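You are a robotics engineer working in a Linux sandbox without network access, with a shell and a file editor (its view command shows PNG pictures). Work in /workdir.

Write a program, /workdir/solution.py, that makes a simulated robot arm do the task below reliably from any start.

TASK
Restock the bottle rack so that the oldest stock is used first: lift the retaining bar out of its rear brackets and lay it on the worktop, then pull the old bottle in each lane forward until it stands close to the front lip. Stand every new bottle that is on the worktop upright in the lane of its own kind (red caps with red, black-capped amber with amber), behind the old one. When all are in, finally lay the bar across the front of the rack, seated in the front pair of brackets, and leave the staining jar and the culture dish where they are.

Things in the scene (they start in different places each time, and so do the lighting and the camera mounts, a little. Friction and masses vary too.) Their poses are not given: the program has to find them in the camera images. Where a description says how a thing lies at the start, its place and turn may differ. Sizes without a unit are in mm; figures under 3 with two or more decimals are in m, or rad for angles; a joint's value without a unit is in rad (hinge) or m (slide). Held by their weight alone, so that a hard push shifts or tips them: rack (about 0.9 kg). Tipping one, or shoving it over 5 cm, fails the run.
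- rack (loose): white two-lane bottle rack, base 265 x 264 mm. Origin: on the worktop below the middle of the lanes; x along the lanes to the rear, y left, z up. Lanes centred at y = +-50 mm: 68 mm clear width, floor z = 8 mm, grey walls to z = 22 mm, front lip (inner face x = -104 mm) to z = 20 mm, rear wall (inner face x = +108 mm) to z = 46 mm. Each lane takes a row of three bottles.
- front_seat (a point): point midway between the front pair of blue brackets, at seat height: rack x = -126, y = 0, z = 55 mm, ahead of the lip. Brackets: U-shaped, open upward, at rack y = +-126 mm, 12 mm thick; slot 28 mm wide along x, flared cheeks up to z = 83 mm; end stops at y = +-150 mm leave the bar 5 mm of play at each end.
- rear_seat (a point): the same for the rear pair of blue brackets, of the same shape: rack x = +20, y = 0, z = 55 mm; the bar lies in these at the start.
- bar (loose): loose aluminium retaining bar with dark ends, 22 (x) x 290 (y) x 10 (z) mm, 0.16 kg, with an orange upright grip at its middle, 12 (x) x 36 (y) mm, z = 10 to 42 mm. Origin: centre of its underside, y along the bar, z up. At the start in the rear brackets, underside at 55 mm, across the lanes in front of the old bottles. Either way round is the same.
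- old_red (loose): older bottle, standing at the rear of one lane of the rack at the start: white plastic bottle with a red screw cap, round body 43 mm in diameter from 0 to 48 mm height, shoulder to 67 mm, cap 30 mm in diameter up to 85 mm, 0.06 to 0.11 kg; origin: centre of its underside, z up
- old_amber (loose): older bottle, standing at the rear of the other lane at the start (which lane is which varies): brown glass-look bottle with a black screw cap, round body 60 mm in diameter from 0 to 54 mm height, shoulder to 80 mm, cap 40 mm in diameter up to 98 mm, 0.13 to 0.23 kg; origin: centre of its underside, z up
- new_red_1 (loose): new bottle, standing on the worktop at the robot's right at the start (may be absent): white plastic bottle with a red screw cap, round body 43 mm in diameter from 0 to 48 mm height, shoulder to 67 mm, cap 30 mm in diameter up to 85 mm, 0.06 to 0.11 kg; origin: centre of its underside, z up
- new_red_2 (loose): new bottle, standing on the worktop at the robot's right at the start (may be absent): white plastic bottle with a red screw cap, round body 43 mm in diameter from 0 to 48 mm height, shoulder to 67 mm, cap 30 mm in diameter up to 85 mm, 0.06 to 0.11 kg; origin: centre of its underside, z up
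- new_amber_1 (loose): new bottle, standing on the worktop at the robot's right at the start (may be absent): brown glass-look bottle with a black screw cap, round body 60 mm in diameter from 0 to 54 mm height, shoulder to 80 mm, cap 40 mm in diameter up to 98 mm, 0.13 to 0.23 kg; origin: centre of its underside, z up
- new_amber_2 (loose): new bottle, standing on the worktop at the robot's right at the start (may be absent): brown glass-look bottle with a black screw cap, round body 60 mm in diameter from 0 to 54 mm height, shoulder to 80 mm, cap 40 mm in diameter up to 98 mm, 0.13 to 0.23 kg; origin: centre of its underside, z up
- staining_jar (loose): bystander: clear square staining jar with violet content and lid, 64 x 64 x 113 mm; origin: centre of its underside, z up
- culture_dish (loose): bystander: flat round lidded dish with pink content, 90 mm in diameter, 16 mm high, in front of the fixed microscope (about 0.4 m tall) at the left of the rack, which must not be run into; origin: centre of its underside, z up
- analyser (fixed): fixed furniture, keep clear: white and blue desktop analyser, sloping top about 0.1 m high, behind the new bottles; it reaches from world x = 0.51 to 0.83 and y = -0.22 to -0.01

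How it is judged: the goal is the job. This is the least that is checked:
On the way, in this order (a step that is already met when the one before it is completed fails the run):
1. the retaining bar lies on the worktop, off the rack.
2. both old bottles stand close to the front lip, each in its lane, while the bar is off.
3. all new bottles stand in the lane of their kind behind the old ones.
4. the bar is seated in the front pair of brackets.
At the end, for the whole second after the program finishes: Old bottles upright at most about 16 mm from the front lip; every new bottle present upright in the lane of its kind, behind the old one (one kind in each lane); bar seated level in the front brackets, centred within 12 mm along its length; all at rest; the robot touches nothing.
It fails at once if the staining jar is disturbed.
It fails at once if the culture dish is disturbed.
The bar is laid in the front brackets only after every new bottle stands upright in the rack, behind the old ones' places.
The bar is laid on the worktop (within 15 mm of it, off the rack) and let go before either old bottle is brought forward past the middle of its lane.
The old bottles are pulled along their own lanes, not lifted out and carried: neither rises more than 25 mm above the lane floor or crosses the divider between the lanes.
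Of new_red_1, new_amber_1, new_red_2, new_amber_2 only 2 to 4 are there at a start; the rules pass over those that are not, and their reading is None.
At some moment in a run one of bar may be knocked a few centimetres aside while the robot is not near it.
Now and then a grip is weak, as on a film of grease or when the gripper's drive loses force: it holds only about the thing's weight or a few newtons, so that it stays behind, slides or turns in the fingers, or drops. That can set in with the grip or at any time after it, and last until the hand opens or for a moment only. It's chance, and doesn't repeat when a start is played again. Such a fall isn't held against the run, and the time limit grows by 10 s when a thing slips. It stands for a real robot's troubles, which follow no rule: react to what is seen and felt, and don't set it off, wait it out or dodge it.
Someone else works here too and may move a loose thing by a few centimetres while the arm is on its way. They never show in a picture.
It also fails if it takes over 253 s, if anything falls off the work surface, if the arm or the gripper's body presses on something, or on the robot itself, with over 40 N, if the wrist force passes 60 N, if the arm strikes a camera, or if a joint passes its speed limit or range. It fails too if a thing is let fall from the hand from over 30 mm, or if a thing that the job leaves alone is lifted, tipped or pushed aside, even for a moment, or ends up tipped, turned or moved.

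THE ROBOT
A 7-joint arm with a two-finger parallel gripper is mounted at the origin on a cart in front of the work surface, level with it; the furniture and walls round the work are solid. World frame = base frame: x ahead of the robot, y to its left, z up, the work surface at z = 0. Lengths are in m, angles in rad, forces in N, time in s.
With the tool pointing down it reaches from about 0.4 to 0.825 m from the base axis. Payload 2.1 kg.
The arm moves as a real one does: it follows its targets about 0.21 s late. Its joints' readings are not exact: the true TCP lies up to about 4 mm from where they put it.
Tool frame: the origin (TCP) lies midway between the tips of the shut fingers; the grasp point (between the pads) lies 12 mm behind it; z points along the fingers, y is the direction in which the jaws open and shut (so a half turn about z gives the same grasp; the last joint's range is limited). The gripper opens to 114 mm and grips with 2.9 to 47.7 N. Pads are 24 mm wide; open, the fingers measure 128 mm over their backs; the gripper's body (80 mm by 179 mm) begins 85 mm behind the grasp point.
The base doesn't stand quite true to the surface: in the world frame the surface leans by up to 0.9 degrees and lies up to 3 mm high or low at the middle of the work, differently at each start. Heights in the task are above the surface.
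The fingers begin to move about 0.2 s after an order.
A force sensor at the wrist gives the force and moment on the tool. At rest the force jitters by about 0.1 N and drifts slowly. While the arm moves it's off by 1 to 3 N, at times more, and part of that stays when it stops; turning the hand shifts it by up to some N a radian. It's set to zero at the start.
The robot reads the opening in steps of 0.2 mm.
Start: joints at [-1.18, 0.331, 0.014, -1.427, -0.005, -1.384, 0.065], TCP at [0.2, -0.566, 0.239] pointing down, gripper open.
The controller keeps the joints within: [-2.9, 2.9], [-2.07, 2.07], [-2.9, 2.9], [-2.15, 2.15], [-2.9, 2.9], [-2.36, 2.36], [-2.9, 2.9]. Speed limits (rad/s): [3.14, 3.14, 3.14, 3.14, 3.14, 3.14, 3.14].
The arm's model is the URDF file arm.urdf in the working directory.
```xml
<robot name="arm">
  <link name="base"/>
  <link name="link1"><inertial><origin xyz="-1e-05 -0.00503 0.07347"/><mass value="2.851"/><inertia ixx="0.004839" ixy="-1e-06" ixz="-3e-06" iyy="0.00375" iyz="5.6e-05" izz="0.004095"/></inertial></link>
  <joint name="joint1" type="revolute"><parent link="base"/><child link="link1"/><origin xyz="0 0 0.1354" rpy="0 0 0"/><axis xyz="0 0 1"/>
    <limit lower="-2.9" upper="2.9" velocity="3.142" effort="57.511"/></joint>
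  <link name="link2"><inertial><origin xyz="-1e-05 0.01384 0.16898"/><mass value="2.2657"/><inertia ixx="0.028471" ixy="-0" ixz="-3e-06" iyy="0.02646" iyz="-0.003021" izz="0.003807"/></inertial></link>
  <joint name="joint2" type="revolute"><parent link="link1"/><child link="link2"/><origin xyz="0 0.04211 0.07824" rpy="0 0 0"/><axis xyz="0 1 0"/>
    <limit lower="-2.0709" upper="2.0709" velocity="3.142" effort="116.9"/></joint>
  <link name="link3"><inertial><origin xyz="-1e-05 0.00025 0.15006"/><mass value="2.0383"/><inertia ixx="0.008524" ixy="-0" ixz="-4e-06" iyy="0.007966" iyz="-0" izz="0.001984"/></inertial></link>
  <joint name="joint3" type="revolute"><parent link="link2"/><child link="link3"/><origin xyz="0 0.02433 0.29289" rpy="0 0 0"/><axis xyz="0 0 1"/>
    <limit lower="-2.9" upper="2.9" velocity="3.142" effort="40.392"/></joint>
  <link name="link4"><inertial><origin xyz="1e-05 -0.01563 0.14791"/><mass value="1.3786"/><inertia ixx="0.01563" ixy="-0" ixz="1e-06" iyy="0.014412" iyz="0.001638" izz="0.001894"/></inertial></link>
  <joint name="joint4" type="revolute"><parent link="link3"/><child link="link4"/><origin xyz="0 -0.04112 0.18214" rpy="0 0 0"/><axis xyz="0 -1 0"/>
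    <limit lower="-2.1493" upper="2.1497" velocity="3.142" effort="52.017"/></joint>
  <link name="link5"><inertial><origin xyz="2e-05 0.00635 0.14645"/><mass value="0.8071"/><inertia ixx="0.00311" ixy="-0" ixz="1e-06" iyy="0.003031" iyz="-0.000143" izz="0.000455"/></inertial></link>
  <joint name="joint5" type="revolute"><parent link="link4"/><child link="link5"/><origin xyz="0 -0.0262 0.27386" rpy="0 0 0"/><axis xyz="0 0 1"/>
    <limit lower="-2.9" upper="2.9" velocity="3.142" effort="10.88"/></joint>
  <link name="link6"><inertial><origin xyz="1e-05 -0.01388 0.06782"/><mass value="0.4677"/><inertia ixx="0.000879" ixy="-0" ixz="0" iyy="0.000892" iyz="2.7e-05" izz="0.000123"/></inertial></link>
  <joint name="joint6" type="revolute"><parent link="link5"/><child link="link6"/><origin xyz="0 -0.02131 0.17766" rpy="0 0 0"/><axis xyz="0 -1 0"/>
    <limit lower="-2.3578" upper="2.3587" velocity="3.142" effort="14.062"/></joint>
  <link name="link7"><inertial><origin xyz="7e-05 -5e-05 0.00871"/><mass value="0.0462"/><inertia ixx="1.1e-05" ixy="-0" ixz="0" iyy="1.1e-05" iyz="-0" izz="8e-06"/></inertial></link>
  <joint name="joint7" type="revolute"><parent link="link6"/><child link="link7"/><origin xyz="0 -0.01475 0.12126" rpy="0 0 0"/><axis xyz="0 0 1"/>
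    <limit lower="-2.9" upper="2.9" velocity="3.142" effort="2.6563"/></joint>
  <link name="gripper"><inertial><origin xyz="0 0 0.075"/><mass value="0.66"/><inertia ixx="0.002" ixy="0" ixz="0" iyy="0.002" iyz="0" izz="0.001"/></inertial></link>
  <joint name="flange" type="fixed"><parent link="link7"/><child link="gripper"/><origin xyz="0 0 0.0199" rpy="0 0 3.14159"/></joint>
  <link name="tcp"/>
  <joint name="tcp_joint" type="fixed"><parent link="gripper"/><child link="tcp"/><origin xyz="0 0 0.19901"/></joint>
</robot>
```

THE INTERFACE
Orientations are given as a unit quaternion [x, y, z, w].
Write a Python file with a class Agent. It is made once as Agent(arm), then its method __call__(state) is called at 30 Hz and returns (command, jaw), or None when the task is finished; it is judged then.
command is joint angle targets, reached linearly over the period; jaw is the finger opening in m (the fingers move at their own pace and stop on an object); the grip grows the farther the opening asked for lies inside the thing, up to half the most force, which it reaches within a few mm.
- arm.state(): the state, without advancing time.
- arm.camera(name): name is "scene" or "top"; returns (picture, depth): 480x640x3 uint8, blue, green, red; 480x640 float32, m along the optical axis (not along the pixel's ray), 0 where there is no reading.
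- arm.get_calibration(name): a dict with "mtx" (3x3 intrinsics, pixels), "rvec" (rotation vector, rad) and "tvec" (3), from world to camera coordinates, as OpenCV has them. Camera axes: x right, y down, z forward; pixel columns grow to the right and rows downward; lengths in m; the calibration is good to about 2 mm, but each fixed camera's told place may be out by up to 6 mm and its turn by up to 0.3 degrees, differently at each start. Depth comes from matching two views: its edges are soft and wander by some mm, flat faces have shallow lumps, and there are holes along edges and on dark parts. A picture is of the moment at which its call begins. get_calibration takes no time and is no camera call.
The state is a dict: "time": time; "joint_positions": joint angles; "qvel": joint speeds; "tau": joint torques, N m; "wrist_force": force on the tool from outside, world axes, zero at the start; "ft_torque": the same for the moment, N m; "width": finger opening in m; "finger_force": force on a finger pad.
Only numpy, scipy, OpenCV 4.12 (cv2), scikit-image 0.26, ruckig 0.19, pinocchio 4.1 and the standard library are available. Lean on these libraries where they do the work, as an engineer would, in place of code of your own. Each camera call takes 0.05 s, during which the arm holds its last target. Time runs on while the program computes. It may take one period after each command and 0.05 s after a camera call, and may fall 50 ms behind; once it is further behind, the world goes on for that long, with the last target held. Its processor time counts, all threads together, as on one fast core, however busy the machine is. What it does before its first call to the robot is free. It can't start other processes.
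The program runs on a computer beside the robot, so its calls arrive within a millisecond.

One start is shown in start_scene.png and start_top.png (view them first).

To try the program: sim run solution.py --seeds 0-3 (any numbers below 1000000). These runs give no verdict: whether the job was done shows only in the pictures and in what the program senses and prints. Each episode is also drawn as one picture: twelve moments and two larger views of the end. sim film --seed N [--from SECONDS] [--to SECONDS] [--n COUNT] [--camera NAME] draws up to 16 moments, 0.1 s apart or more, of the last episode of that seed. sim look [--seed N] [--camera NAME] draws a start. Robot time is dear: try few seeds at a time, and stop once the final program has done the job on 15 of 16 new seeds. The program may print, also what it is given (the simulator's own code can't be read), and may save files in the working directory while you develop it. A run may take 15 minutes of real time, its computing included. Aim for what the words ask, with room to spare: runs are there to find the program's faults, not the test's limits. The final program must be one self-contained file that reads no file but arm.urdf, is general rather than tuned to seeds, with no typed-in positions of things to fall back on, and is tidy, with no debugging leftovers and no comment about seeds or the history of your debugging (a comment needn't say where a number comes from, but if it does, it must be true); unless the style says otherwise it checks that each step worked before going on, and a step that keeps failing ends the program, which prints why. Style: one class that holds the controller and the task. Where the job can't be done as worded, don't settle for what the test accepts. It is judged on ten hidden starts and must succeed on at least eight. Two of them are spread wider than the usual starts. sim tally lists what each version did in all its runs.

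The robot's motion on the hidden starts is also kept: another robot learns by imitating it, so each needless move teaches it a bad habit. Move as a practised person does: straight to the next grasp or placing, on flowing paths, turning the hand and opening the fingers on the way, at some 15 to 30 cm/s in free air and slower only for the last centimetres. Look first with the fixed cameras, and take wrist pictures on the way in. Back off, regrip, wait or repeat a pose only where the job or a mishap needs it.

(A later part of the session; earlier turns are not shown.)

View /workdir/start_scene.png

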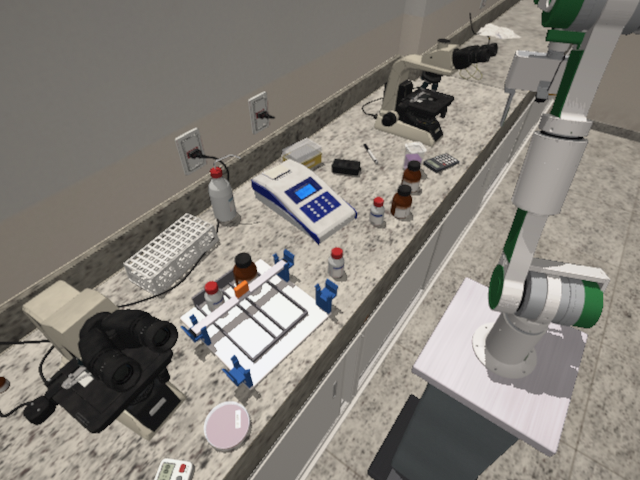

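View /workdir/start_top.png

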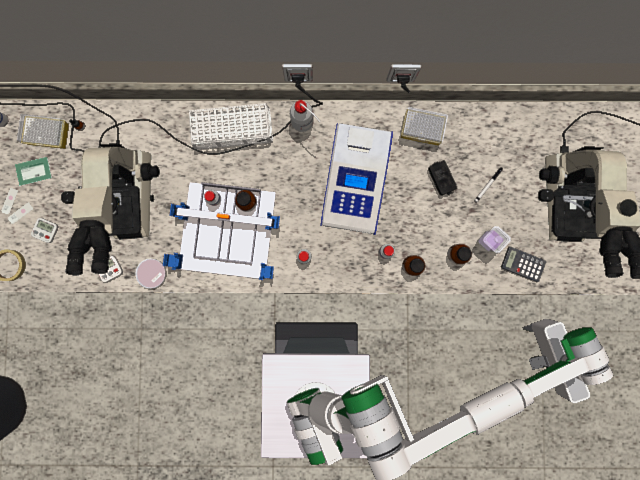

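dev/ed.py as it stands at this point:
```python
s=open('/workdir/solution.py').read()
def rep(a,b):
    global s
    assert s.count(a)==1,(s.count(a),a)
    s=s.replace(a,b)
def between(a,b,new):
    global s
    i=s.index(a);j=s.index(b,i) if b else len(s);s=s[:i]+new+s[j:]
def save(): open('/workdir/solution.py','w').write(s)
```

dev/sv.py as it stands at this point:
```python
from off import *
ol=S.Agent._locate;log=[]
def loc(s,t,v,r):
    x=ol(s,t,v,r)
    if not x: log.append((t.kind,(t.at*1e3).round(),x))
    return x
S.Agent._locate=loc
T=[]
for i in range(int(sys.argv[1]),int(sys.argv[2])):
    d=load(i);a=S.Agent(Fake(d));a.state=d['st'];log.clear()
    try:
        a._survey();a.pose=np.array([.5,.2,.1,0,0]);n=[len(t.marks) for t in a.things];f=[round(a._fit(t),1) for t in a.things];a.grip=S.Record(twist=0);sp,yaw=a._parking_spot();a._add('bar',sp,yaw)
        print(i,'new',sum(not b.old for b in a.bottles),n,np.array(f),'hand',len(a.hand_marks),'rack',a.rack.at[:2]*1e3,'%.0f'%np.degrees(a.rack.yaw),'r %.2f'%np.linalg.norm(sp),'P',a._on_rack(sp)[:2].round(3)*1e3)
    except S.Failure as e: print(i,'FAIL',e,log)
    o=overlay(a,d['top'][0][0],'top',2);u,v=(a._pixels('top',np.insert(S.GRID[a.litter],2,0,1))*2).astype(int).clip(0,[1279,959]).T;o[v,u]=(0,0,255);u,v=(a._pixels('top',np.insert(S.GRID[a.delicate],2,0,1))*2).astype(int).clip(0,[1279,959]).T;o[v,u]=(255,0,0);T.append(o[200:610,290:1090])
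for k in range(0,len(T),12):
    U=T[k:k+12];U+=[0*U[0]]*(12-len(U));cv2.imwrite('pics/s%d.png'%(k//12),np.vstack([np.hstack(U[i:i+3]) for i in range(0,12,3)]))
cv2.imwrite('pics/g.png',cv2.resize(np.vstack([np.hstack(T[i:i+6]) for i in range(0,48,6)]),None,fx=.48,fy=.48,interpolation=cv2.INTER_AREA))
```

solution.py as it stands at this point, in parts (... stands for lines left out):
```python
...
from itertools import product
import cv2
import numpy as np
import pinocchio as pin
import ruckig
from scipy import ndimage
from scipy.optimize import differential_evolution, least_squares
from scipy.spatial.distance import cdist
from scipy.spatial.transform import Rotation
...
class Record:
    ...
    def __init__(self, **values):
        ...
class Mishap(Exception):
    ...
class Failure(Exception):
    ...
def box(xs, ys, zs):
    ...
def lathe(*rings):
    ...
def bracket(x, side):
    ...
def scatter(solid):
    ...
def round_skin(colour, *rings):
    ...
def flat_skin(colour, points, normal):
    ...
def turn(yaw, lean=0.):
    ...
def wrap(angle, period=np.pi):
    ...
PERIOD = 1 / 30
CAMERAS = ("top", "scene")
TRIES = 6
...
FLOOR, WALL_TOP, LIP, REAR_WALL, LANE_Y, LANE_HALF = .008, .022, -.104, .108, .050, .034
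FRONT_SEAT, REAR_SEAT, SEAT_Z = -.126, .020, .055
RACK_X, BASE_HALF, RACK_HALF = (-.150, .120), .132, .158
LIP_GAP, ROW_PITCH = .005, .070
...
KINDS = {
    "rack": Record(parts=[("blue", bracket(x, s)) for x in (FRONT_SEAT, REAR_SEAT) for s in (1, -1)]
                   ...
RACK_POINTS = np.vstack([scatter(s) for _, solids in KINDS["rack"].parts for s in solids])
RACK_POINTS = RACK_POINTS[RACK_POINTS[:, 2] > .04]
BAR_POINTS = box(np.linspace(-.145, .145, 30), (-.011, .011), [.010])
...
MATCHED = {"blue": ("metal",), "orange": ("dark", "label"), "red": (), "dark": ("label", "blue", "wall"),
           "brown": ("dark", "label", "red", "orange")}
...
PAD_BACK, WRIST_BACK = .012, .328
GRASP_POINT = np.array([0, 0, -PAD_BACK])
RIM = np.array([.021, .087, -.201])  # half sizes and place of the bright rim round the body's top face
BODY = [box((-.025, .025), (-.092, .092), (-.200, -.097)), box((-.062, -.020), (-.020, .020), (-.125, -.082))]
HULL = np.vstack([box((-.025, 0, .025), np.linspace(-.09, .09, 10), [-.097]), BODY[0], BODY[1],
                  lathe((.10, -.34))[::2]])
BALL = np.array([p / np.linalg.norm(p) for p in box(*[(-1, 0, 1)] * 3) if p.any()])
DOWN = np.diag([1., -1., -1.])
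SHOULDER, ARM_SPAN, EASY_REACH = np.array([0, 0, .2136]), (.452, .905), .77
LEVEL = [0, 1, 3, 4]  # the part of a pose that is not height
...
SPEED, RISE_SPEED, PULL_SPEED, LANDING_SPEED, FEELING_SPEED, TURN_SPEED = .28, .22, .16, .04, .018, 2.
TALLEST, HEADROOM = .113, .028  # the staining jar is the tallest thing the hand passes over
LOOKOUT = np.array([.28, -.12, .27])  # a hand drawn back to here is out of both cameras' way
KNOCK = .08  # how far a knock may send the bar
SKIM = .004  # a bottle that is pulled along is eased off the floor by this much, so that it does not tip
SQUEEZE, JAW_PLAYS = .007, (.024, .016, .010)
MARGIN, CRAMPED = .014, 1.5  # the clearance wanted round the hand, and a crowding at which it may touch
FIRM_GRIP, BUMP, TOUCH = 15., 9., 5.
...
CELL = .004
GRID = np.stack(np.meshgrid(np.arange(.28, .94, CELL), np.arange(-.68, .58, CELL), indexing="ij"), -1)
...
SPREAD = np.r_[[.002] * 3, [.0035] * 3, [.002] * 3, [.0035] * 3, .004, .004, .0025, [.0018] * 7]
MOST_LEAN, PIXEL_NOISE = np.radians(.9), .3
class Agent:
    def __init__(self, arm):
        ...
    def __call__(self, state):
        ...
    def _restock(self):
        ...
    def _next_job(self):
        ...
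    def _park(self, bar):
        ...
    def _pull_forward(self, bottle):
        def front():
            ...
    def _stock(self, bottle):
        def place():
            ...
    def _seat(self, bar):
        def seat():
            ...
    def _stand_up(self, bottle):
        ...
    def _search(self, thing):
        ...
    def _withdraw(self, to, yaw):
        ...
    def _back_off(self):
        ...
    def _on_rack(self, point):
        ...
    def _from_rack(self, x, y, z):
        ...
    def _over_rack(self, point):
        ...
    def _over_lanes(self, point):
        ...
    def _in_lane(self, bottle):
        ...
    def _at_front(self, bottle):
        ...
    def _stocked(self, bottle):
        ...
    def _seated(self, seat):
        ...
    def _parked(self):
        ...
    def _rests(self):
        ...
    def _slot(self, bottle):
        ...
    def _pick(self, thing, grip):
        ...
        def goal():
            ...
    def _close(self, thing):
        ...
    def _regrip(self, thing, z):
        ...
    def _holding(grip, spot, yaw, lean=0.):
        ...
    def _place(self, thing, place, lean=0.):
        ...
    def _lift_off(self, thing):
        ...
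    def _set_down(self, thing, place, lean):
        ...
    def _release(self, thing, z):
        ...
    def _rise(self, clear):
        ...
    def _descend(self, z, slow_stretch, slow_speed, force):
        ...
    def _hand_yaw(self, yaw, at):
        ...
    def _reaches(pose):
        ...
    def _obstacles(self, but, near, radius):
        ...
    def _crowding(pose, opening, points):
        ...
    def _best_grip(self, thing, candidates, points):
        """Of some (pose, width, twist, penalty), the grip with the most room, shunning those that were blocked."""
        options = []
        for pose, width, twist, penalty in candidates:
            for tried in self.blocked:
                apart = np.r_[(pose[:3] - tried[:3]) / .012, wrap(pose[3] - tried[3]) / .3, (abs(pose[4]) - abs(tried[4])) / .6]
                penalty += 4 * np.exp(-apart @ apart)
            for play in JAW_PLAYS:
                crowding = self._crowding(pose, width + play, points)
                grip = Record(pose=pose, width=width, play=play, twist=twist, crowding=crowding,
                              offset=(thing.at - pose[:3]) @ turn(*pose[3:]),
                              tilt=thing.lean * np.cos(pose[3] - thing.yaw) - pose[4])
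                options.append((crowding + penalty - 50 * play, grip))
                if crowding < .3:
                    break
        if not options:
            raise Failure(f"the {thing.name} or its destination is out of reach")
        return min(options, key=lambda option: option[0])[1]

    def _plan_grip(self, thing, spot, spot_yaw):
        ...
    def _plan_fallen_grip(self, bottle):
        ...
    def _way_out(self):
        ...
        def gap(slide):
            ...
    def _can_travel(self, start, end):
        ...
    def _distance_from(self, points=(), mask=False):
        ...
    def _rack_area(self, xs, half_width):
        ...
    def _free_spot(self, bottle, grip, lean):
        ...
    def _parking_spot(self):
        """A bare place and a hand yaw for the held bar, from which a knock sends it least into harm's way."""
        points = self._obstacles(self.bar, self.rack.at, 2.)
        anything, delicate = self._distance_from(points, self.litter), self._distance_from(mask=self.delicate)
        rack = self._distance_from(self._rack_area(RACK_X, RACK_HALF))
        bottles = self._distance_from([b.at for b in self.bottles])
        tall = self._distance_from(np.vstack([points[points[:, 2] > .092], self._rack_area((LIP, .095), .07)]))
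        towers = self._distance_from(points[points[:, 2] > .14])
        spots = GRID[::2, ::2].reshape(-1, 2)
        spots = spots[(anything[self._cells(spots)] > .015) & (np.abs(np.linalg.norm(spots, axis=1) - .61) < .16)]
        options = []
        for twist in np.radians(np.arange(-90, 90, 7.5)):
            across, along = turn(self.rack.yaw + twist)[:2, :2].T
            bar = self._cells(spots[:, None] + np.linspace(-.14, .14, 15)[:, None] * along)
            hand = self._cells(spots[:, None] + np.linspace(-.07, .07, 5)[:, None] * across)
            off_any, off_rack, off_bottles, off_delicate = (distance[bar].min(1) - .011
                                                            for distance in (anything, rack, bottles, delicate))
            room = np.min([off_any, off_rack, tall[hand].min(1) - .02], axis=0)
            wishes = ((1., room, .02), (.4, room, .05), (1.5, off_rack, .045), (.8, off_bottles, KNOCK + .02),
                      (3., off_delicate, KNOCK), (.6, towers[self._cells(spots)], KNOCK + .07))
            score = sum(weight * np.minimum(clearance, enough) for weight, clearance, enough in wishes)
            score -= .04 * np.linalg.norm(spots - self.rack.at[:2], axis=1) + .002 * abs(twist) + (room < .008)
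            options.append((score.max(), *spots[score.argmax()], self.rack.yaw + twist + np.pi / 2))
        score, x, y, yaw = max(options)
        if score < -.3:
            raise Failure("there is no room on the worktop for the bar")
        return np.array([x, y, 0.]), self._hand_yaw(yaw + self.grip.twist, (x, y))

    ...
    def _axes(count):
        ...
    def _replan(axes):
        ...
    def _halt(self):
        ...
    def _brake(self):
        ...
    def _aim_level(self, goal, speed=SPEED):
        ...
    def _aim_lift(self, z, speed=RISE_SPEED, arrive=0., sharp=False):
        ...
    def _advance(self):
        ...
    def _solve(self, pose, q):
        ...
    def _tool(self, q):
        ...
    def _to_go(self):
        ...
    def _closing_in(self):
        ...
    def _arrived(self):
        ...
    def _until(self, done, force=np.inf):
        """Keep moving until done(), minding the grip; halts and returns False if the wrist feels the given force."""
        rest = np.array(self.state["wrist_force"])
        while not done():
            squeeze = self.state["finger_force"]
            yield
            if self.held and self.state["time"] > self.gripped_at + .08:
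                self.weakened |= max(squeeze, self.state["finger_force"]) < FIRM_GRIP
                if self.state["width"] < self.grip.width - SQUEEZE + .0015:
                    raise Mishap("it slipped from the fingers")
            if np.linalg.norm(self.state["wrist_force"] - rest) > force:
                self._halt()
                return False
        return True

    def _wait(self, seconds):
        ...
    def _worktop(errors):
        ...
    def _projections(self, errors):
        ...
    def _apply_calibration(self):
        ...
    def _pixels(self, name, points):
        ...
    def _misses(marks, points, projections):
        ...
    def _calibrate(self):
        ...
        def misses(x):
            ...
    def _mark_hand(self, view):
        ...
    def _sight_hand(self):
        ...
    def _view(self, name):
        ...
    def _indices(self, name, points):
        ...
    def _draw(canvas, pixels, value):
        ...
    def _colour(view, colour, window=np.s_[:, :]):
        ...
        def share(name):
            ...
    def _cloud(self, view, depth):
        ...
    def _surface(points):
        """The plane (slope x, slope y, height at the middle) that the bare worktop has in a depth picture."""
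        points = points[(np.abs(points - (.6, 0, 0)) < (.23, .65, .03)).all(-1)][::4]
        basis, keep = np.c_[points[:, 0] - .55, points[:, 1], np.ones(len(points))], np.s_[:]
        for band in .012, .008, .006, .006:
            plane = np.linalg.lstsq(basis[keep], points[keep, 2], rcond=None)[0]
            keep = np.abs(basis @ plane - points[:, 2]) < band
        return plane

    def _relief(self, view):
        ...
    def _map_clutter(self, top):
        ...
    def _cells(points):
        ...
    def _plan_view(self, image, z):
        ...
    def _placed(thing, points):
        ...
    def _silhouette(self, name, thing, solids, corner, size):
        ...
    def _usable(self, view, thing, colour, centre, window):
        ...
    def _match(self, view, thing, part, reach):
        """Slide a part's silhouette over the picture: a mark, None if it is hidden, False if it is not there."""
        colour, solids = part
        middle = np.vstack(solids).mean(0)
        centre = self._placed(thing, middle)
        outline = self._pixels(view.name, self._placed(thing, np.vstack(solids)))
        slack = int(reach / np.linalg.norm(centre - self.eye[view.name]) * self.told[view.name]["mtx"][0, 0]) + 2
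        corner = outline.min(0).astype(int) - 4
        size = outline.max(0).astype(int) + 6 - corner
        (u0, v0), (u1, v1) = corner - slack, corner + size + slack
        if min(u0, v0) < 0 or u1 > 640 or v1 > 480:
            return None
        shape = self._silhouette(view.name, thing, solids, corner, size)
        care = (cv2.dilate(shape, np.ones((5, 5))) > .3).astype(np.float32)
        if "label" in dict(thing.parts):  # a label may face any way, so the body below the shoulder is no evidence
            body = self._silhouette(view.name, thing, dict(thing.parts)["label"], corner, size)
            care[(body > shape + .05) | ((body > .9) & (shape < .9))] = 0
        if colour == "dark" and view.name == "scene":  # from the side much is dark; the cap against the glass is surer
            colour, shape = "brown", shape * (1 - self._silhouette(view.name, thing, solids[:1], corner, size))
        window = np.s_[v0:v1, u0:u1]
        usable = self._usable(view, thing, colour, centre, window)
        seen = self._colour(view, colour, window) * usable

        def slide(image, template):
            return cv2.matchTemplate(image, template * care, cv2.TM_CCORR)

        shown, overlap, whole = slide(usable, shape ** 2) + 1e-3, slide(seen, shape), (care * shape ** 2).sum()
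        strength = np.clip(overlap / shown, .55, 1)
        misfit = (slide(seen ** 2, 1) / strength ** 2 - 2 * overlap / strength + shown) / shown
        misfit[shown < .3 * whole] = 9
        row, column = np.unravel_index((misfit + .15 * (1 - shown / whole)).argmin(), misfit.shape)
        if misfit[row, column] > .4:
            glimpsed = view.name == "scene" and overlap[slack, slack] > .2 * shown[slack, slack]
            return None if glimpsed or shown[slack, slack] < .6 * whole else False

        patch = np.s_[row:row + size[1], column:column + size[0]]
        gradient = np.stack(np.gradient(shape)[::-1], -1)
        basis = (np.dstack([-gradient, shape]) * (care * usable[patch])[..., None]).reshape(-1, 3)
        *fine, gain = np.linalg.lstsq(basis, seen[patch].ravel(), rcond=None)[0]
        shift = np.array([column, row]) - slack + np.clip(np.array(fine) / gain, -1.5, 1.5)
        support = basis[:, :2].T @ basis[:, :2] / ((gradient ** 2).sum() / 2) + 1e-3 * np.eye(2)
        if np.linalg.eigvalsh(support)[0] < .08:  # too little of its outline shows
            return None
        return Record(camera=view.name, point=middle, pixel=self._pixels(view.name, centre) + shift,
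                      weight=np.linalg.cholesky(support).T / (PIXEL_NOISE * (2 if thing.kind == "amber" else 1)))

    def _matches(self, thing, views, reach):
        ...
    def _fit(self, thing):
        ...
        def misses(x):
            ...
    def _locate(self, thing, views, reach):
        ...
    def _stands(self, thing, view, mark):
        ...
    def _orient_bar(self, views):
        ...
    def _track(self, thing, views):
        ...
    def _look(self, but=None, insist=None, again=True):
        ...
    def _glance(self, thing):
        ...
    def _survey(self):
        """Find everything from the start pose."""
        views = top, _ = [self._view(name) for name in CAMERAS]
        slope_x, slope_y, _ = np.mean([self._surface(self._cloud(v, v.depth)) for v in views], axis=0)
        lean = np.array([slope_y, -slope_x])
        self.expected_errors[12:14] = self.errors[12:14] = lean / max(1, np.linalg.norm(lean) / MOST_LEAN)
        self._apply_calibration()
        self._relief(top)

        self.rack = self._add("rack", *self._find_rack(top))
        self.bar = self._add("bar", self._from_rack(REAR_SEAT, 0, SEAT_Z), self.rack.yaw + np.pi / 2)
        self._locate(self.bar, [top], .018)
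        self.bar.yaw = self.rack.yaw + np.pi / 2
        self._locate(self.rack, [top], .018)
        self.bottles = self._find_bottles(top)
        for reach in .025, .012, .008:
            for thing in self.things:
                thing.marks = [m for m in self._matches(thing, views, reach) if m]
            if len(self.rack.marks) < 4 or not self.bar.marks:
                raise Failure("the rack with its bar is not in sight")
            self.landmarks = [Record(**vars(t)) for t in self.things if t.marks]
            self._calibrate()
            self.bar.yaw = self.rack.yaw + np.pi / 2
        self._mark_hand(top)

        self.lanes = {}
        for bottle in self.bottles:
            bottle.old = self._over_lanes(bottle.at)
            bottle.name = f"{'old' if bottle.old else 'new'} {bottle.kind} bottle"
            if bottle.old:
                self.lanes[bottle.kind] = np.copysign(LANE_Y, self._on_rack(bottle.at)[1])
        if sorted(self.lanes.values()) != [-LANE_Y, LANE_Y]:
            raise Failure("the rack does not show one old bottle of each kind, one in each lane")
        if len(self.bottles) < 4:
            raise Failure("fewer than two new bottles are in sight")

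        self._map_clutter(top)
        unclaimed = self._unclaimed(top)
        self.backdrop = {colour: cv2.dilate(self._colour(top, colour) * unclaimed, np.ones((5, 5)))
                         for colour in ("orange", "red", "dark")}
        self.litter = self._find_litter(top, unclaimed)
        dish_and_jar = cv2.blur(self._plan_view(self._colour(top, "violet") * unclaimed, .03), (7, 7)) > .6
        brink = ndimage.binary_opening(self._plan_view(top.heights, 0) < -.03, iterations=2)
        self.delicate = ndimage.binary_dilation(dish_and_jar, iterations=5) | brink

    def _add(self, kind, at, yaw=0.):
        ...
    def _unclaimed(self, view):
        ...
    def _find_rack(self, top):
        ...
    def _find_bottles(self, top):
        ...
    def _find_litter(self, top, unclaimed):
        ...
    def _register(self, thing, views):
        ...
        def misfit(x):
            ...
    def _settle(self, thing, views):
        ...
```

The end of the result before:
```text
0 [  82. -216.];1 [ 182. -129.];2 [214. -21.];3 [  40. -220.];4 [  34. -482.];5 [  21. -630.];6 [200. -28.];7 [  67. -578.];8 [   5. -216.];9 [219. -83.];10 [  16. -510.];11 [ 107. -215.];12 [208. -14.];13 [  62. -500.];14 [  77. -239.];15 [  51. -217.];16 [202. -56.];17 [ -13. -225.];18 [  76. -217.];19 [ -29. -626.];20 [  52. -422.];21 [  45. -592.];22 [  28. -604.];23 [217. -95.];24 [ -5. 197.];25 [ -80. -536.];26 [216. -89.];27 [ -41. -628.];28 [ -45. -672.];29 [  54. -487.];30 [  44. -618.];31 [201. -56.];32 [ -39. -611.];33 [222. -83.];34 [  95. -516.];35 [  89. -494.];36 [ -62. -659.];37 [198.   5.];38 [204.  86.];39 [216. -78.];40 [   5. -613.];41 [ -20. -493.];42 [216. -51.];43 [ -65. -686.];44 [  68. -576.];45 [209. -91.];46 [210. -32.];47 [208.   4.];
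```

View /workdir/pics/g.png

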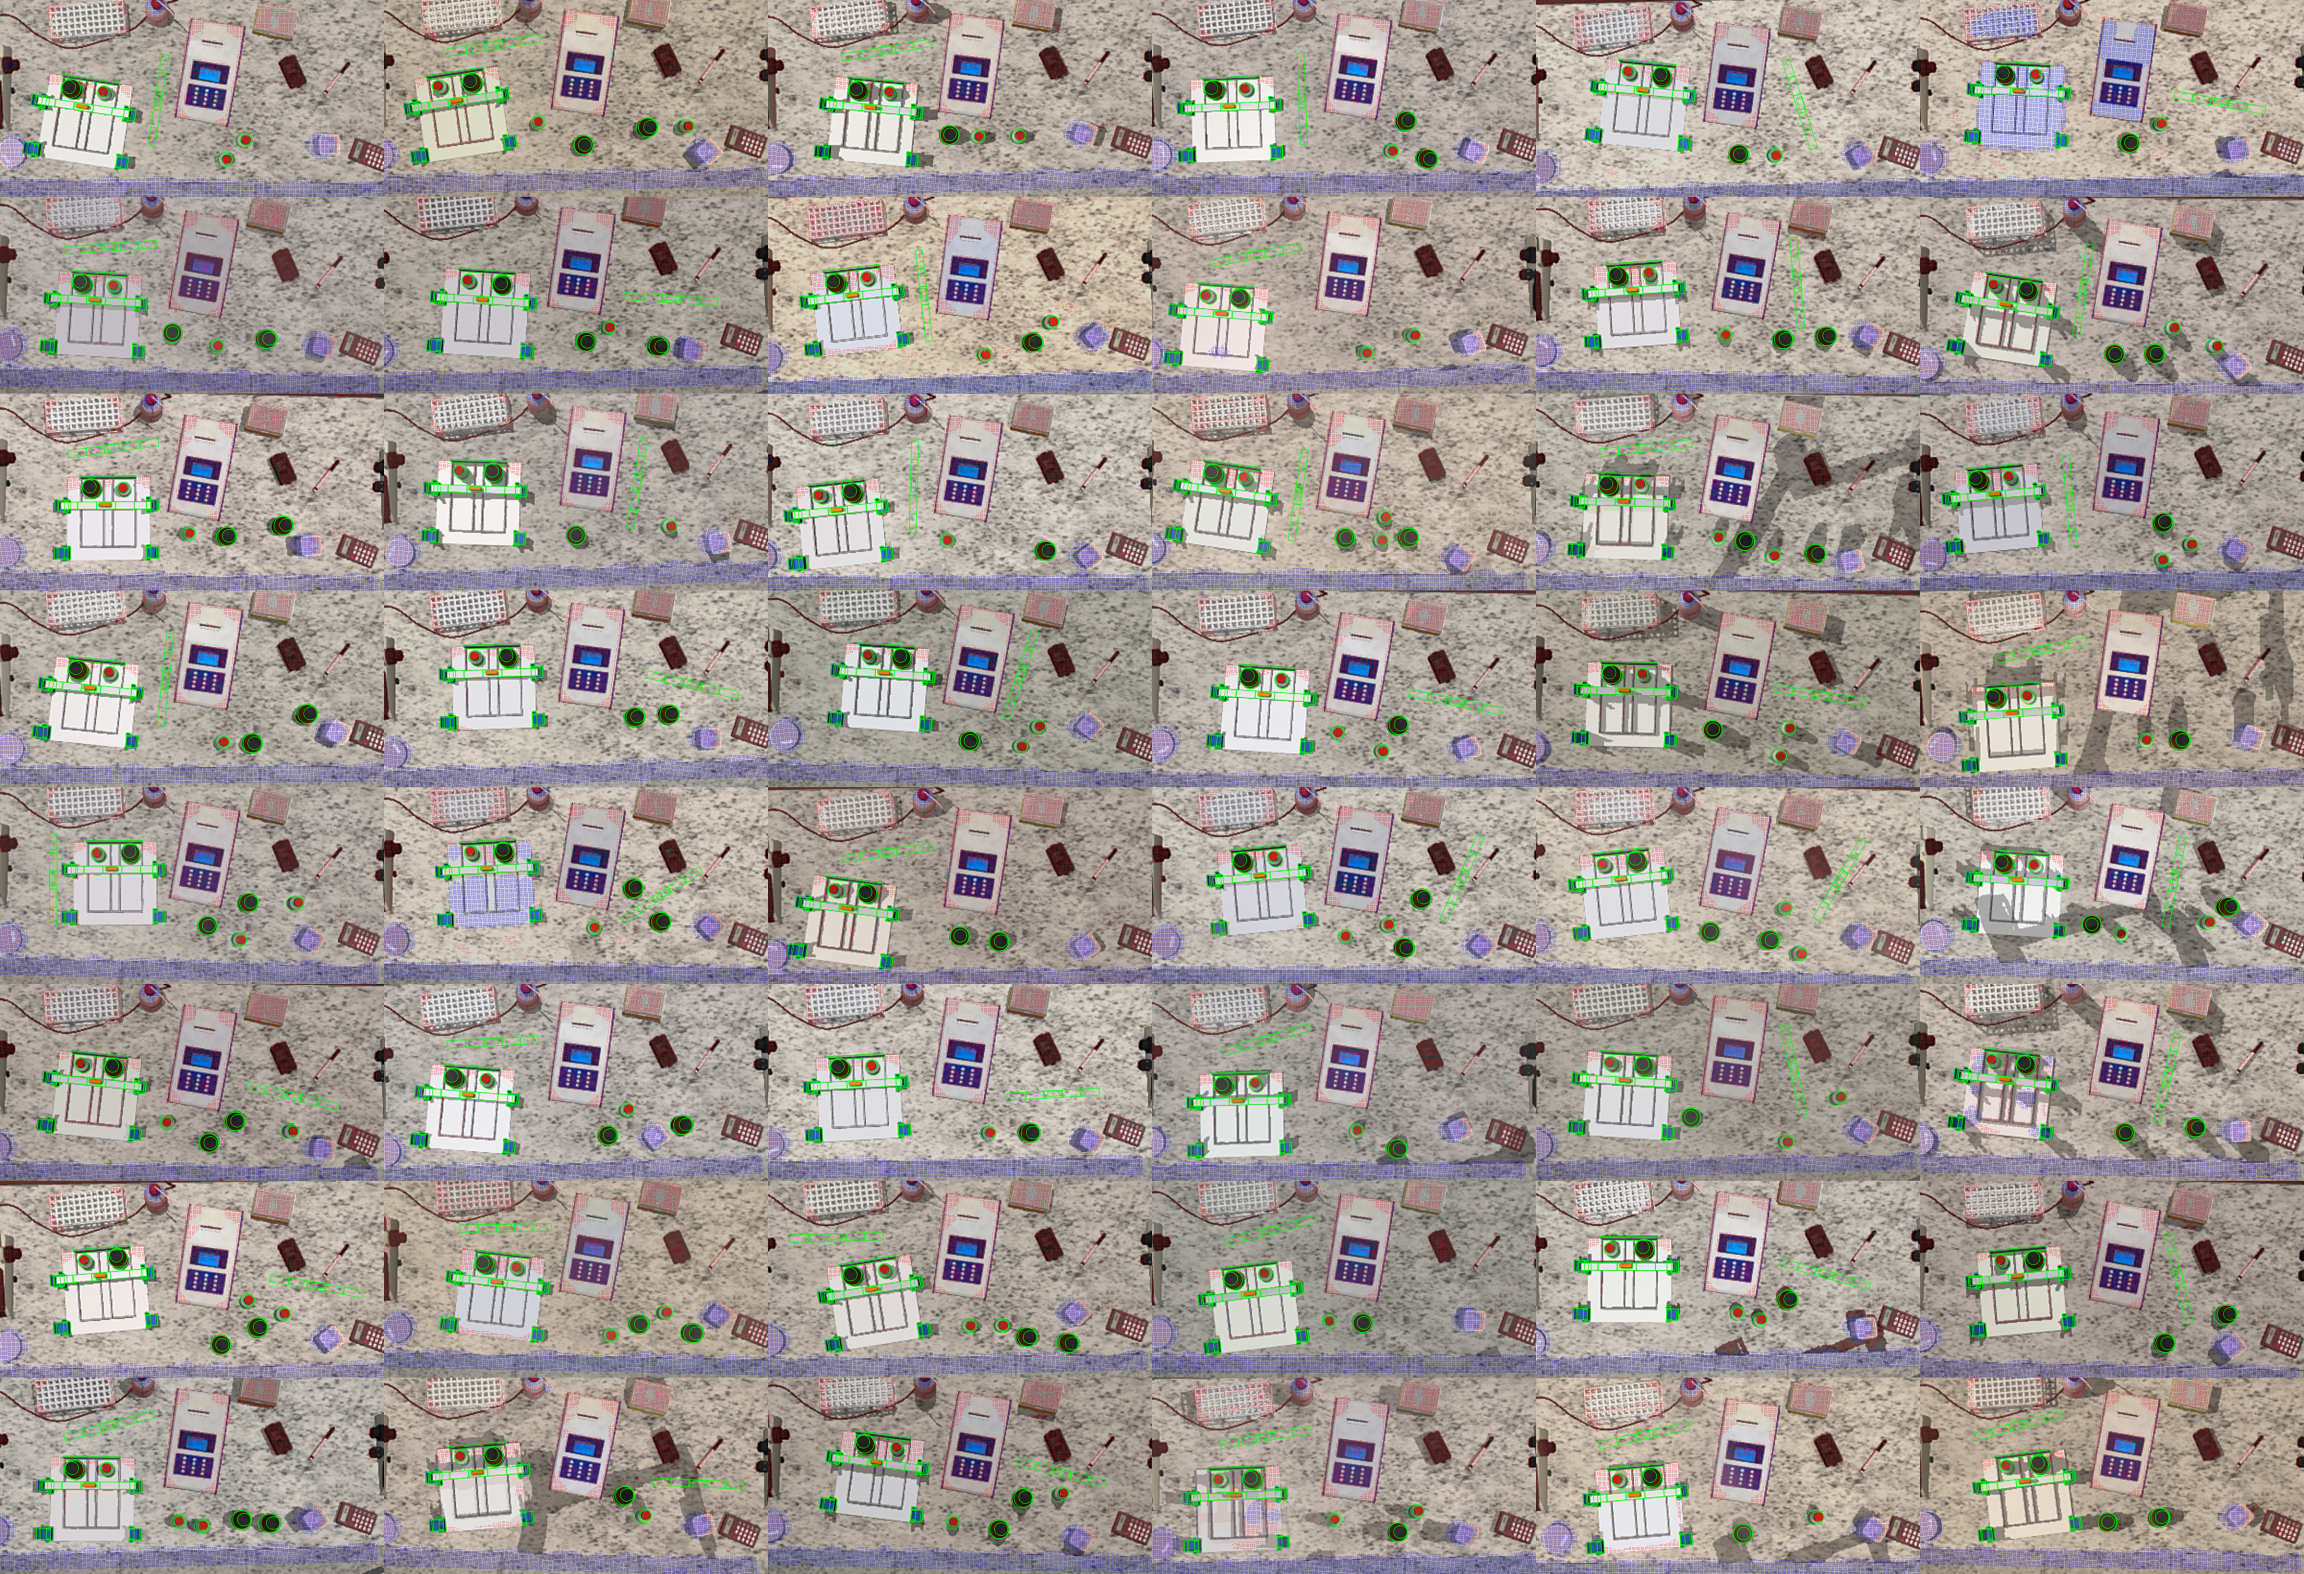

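```bash
cd /workdir/dev; python3 - <<'E'
from ed import *
rep('''        towers = self._distance_from(points[points[:, 2] > .14])
''','''        towers = self._distance_from(points[points[:, 2] > .14])
        overhangs = self._distance_from(self._placed(self.rack, RACK_POINTS[np.abs(RACK_POINTS[:, 1]) > BASE_HALF]))
''')
rep('''        options = []
        for twist in np.radians(np.arange(-90, 90, 7.5)):''','''        handle, options = self._cells(spots), []
        for twist in np.radians(np.arange(-90, 90, 7.5)):''')
rep("(.6, towers[self._cells(spots)], KNOCK + .07))","(.6, towers[handle], KNOCK + .07), (1.5, overhangs[handle], KNOCK + .02))")
rep('''        self.delicate = ndimage.binary_dilation(dish_and_jar''','''        dish_and_jar[self._cells(self._rack_area(RACK_X, BASE_HALF))] = False
        self.delicate = ndimage.binary_dilation(dish_and_jar''')
save()
E
cd ..; python3 dev/sv.py 0 48 | sed 's/ new.*P//' | tr '\n' ';'; echo; awk 'length>120{print FILENAME": "FNR": "length}' solution.py; python3 -m pyflakes solution.py 2>&1 | head; python3 - <<'E'
import re
s=open('/workdir/solution.py').read()
for n in sorted(set(re.findall(r'\b[A-Z][A-Z_]{2,}\b',s))|set(re.findall(r'def (\w+)',s))|set(re.findall(r'self\.(\w+)',s))):
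    if len(re.findall(r'\b'+n+r'\b',s))<2: print(n,end=' ')
E
for l in $(awk 'length>120{print FNR}' solution.py); do sed -n ${l}p solution.py; done
```

```text
0 [ 123. -218.];1 [ 182. -129.];2 [214. -21.];3 [  80. -245.];4 [  34. -482.];5 [  21. -630.];6 [200. -28.];7 [  67. -578.];8 [  12. -505.];9 [219. -83.];10 [  16. -510.];11 [ 115. -214.];12 [208. -14.];13 [  62. -500.];14 [ 187. -122.];15 [ 108. -225.];16 [202. -56.];17 [  57. -254.];18 [ 116. -221.];19 [ -29. -626.];20 [  52. -422.];21 [  45. -592.];22 [  28. -604.];23 [217. -95.];24 [  21. -469.];25 [ -80. -536.];26 [216. -89.];27 [ -41. -628.];28 [ -45. -672.];29 [  54. -487.];30 [  44. -618.];31 [201. -56.];32 [ -39. -611.];33 [222. -83.];34 [  95. -516.];35 [  89. -494.];36 [ -62. -659.];37 [198.   5.];38 [204.  86.];39 [216. -78.];40 [   5. -613.];41 [ -20. -493.];42 [216. -51.];43 [ -65. -686.];44 [  68. -576.];45 [209. -91.];46 [210. -32.];47 [208.   4.];
solution.py: 541: 128
solution.py: 558: 130
solution.py: 601: 125
solution.py: 666: 122
solution.py: 751: 121
solution.py: 802: 122
solution.py: 836: 123
solution.py: 846: 122
solution.py: 857: 121
solution.py: 1259: 122
CC_STAT_HEIGHT CC_STAT_WIDTH INTER_AREA INTER_CUBIC INTER_NEAREST TM_CCORR __call__                 apart = np.r_[(pose[:3] - tried[:3]) / .012, wrap(pose[3] - tried[3]) / .3, (abs(pose[4]) - abs(tried[4])) / .6]
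            ways = [(thing.yaw, thing.width, 0., 0.), (thing.yaw + np.pi / 2, thing.length, np.pi / 2, .6 + 20 * abs(thing.lean))]
        slides = [turn(self.bar.yaw) @ (0, side * distance, 0) for side in (1, -1) for distance in np.arange(.01, .05, .005)]
                      (3., off_delicate, KNOCK), (.6, towers[handle], KNOCK + .07), (1.5, overhangs[handle], KNOCK + .02))
            miss = np.r_[target.translation - tool.translation, pin.log3(target.rotation @ tool.rotation.T), -.02 * q[2]]
            projections[name] = told["mtx"] @ (pin.SE3(pin.exp3(error[:3]), error[3:]) * camera * worktop).homogeneous[:3]
            points = np.vstack([brackets @ turn(yaw).T + (rack_x, rack_y, 0), np.c_[places.reshape(-1, 2)[owner], heights],
            step = np.linalg.lstsq(np.vstack([slope * trust[:, None], prior]), -np.r_[here * trust, drift], rcond=None)[0]
        sides += [flat_skin(None, box(np.linspace(-.013, .013, 14), [s * RIM[1]], [RIM[2]]), (1, 0, 0)) for s in (1, -1)]
                racked, at_hand = self._over_lanes(spot), np.linalg.norm(spot) < EASY_REACH and self._on_rack(spot)[1] < 0
```

```bash
cd /workdir/dev; python3 - <<'E'
from ed import *
rep('''                apart = np.r_[(pose[:3] - tried[:3]) / .012, wrap(pose[3] - tried[3]) / .3, (abs(pose[4]) - abs(tried[4])) / .6]
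''','''                apart = np.r_[pose[:3] - tried[:3], wrap(pose[3] - tried[3]), abs(pose[4]) - abs(tried[4])]
                apart /= (.012, .012, .012, .3, .6)
''')
rep('''            ways = [(thing.yaw, thing.width, 0., 0.), (thing.yaw + np.pi / 2, thing.length, np.pi / 2, .6 + 20 * abs(thing.lean))]
''','''            ways = [(thing.yaw, thing.width, 0., 0.),
                    (thing.yaw + np.pi / 2, thing.length, np.pi / 2, .6 + 20 * abs(thing.lean))]
''')
rep('''        slides = [turn(self.bar.yaw) @ (0, side * distance, 0) for side in (1, -1) for distance in np.arange(.01, .05, .005)]
''','''        slides = box([0], np.r_[-.045:-.01:8j, .01:.045:8j], [0]) @ turn(self.bar.yaw).T
''')
rep('''                      (3., off_delicate, KNOCK), (.6, towers[handle], KNOCK + .07), (1.5, overhangs[handle], KNOCK + .02))
''','''                      (3., off_delicate, KNOCK), (.6, towers[handle], KNOCK + .07),
                      (1.5, overhangs[handle], KNOCK + .02))
''')
rep('''            miss = np.r_[target.translation - tool.translation, pin.log3(target.rotation @ tool.rotation.T), -.02 * q[2]]
            q = q + np.linalg.solve(np.vstack([jacobian, np.eye(7)[2]]), miss)
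''','''            miss = np.r_[target.translation - tool.translation, pin.log3(target.rotation @ tool.rotation.T)]
            q = q + np.linalg.solve(np.vstack([jacobian, np.eye(7)[2]]), np.r_[miss, -.02 * q[2]])
''')
rep('''            projections[name] = told["mtx"] @ (pin.SE3(pin.exp3(error[:3]), error[3:]) * camera * worktop).homogeneous[:3]
''','''            correction = pin.SE3(pin.exp3(error[:3]), error[3:])
            projections[name] = told["mtx"] @ (correction * camera * worktop).homogeneous[:3]
''')
rep('''(rack_x, rack_y, 0), np.c_[places''','''(rack_x, rack_y, 0),
                                np.c_[places''')
rep("-np.r_[here * trust, drift], rcond=None)[0]","-np.r_[here * trust, drift])[0]")
rep("points[keep, 2], rcond=None)[0]","points[keep, 2])[0]")
rep("seen[patch].ravel(), rcond=None)[0]","seen[patch].ravel())[0]")
rep('''[RIM[2]]), (1, 0, 0)) for s in (1, -1)]''','''[RIM[2]]), (1, 0, 0))
                  for s in (1, -1)]''')
rep('''                racked, at_hand = self._over_lanes(spot), np.linalg.norm(spot) < EASY_REACH and self._on_rack(spot)[1] < 0
''','''                racked = self._over_lanes(spot)
                at_hand = np.linalg.norm(spot) < EASY_REACH and self._on_rack(spot)[1] < 0
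''')
rep('''        rest = np.array(self.state["wrist_force"])
        while not done():
''','''        rest, deadline = np.array(self.state["wrist_force"]), self.state["time"] + PATIENCE
        while not done():
            if self.state["time"] > deadline:
                raise Failure("the arm or the fingers are stuck")
''')
rep("TRIES = 6\n","TRIES, PATIENCE = 6, 15.  # attempts at one step, and seconds for one movement\n")
save()
E
cd ..; python3 -c "import numpy;print(numpy.__version__)"; awk 'length>120{print FNR}' solution.py; python3 dev/sv.py 0 48 | grep -c " new "; sim run solution.py --seeds 200-203
```

```text
2.3.5
48
seed 200: ran (63.13 s, 1.05 s of it while the program computed)
  peaks (forces smoothed over 0.04 s; joint_speed as a share of its limit): {'wrist_N': 10.8, 'joint_speed': 0.33}
  printed:
    Done: the rack is restocked and the bar is seated in front.
seed 201: ran (61.49 s, 0.69 s of it while the program computed)
  peaks (forces smoothed over 0.04 s; joint_speed as a share of its limit): {'wrist_N': 8.29, 'joint_speed': 0.62}; upsets: ['bar knocked at 38.1 s']
  printed:
    39.6 s, new amber bottle: the grip is weak, so it is renewed
    48.2 s, bar: the fingers met something on the way down
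    Done: the rack is restocked and the bar is seated in front.
seed 202: ran (52.35 s, 0.7 s of it while the program computed)
  peaks (forces smoothed over 0.04 s; joint_speed as a share of its limit): {'wrist_N': 4.58, 'joint_speed': 0.36}; upsets: ['bar knocked at 19.1 s']
  printed:
    Done: the rack is restocked and the bar is seated in front.
seed 203: ran (58.38 s, 0.72 s of it while the program computed)
  peaks (forces smoothed over 0.04 s; joint_speed as a share of its limit): {'wrist_N': 5.31, 'joint_speed': 0.41}; upsets: ['new_red_2 was moved 23 mm at 1.6 s', 'bar knocked at 23.1 s']
  printed:
    23.4 s, new amber bottle: the grip is weak, so it is renewed
    25.3 s, new amber bottle: it slipped from the fingers
    Done: the rack is restocked and the bar is seated in front.
seed 200 drawn, picture: /workdir/pics/film_92_200.png
seed 201 drawn, picture: /workdir/pics/film_92_201.png
seed 202 drawn, picture: /workdir/pics/film_92_202.png
seed 203 drawn, picture: /workdir/pics/film_92_203.png
4 run
```

View /workdir/pics/film_92_201.png

```bash
cd /workdir; sim film --seed 203 --from 22.6 --to 27 --n 16; sim film --seed 201 --from 43 --to 58 --n 16
```

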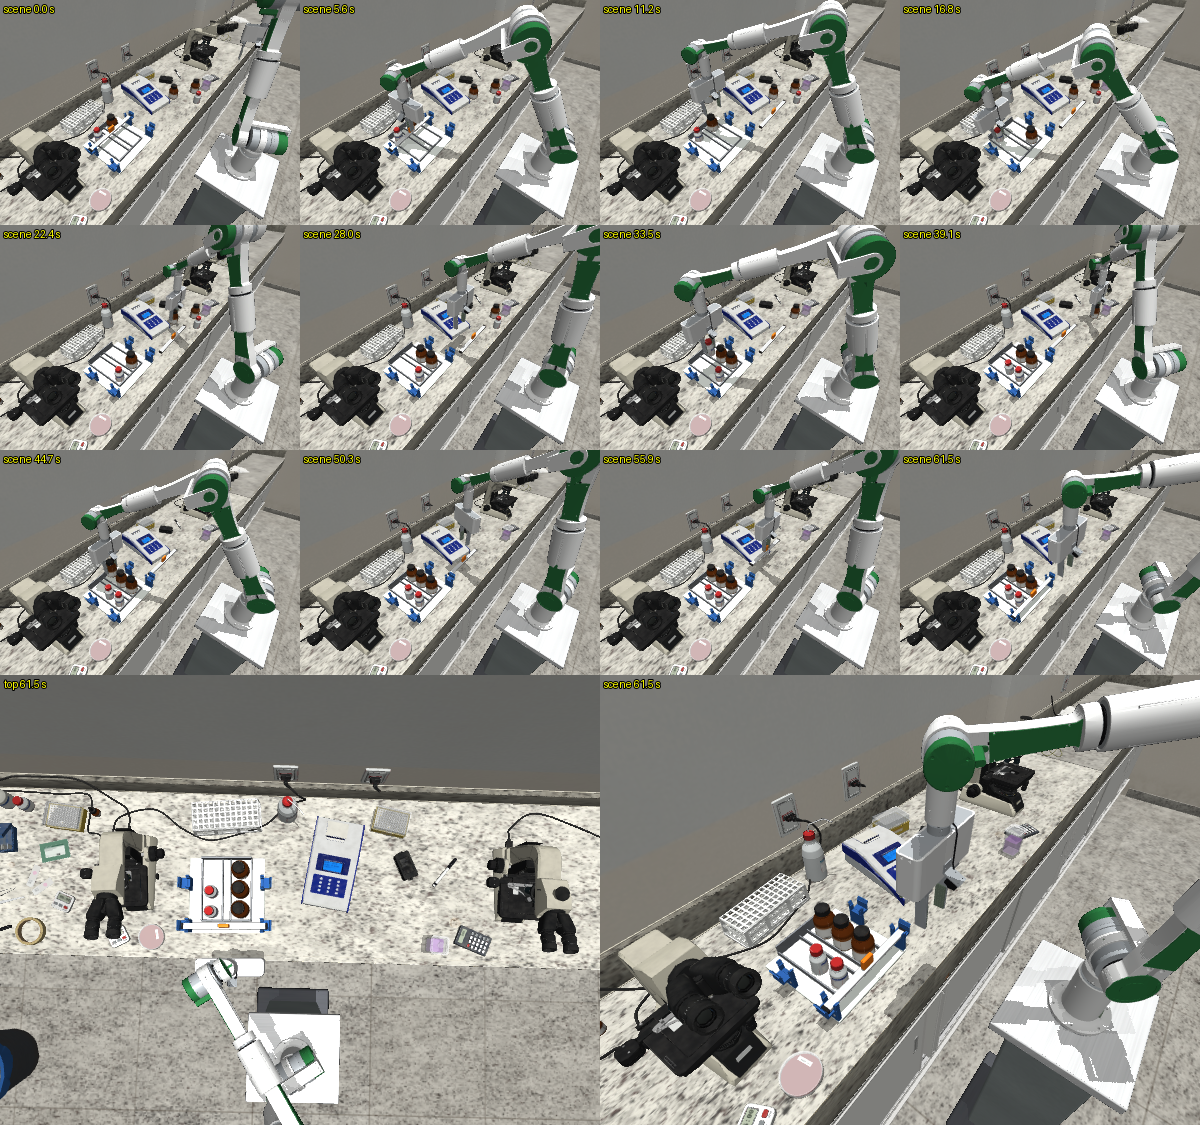

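```text
picture: /workdir/pics/part_0_203.png
picture: /workdir/pics/part_1_201.png
```

View /workdir/pics/part_0_203.png

View /workdir/pics/part_1_201.png

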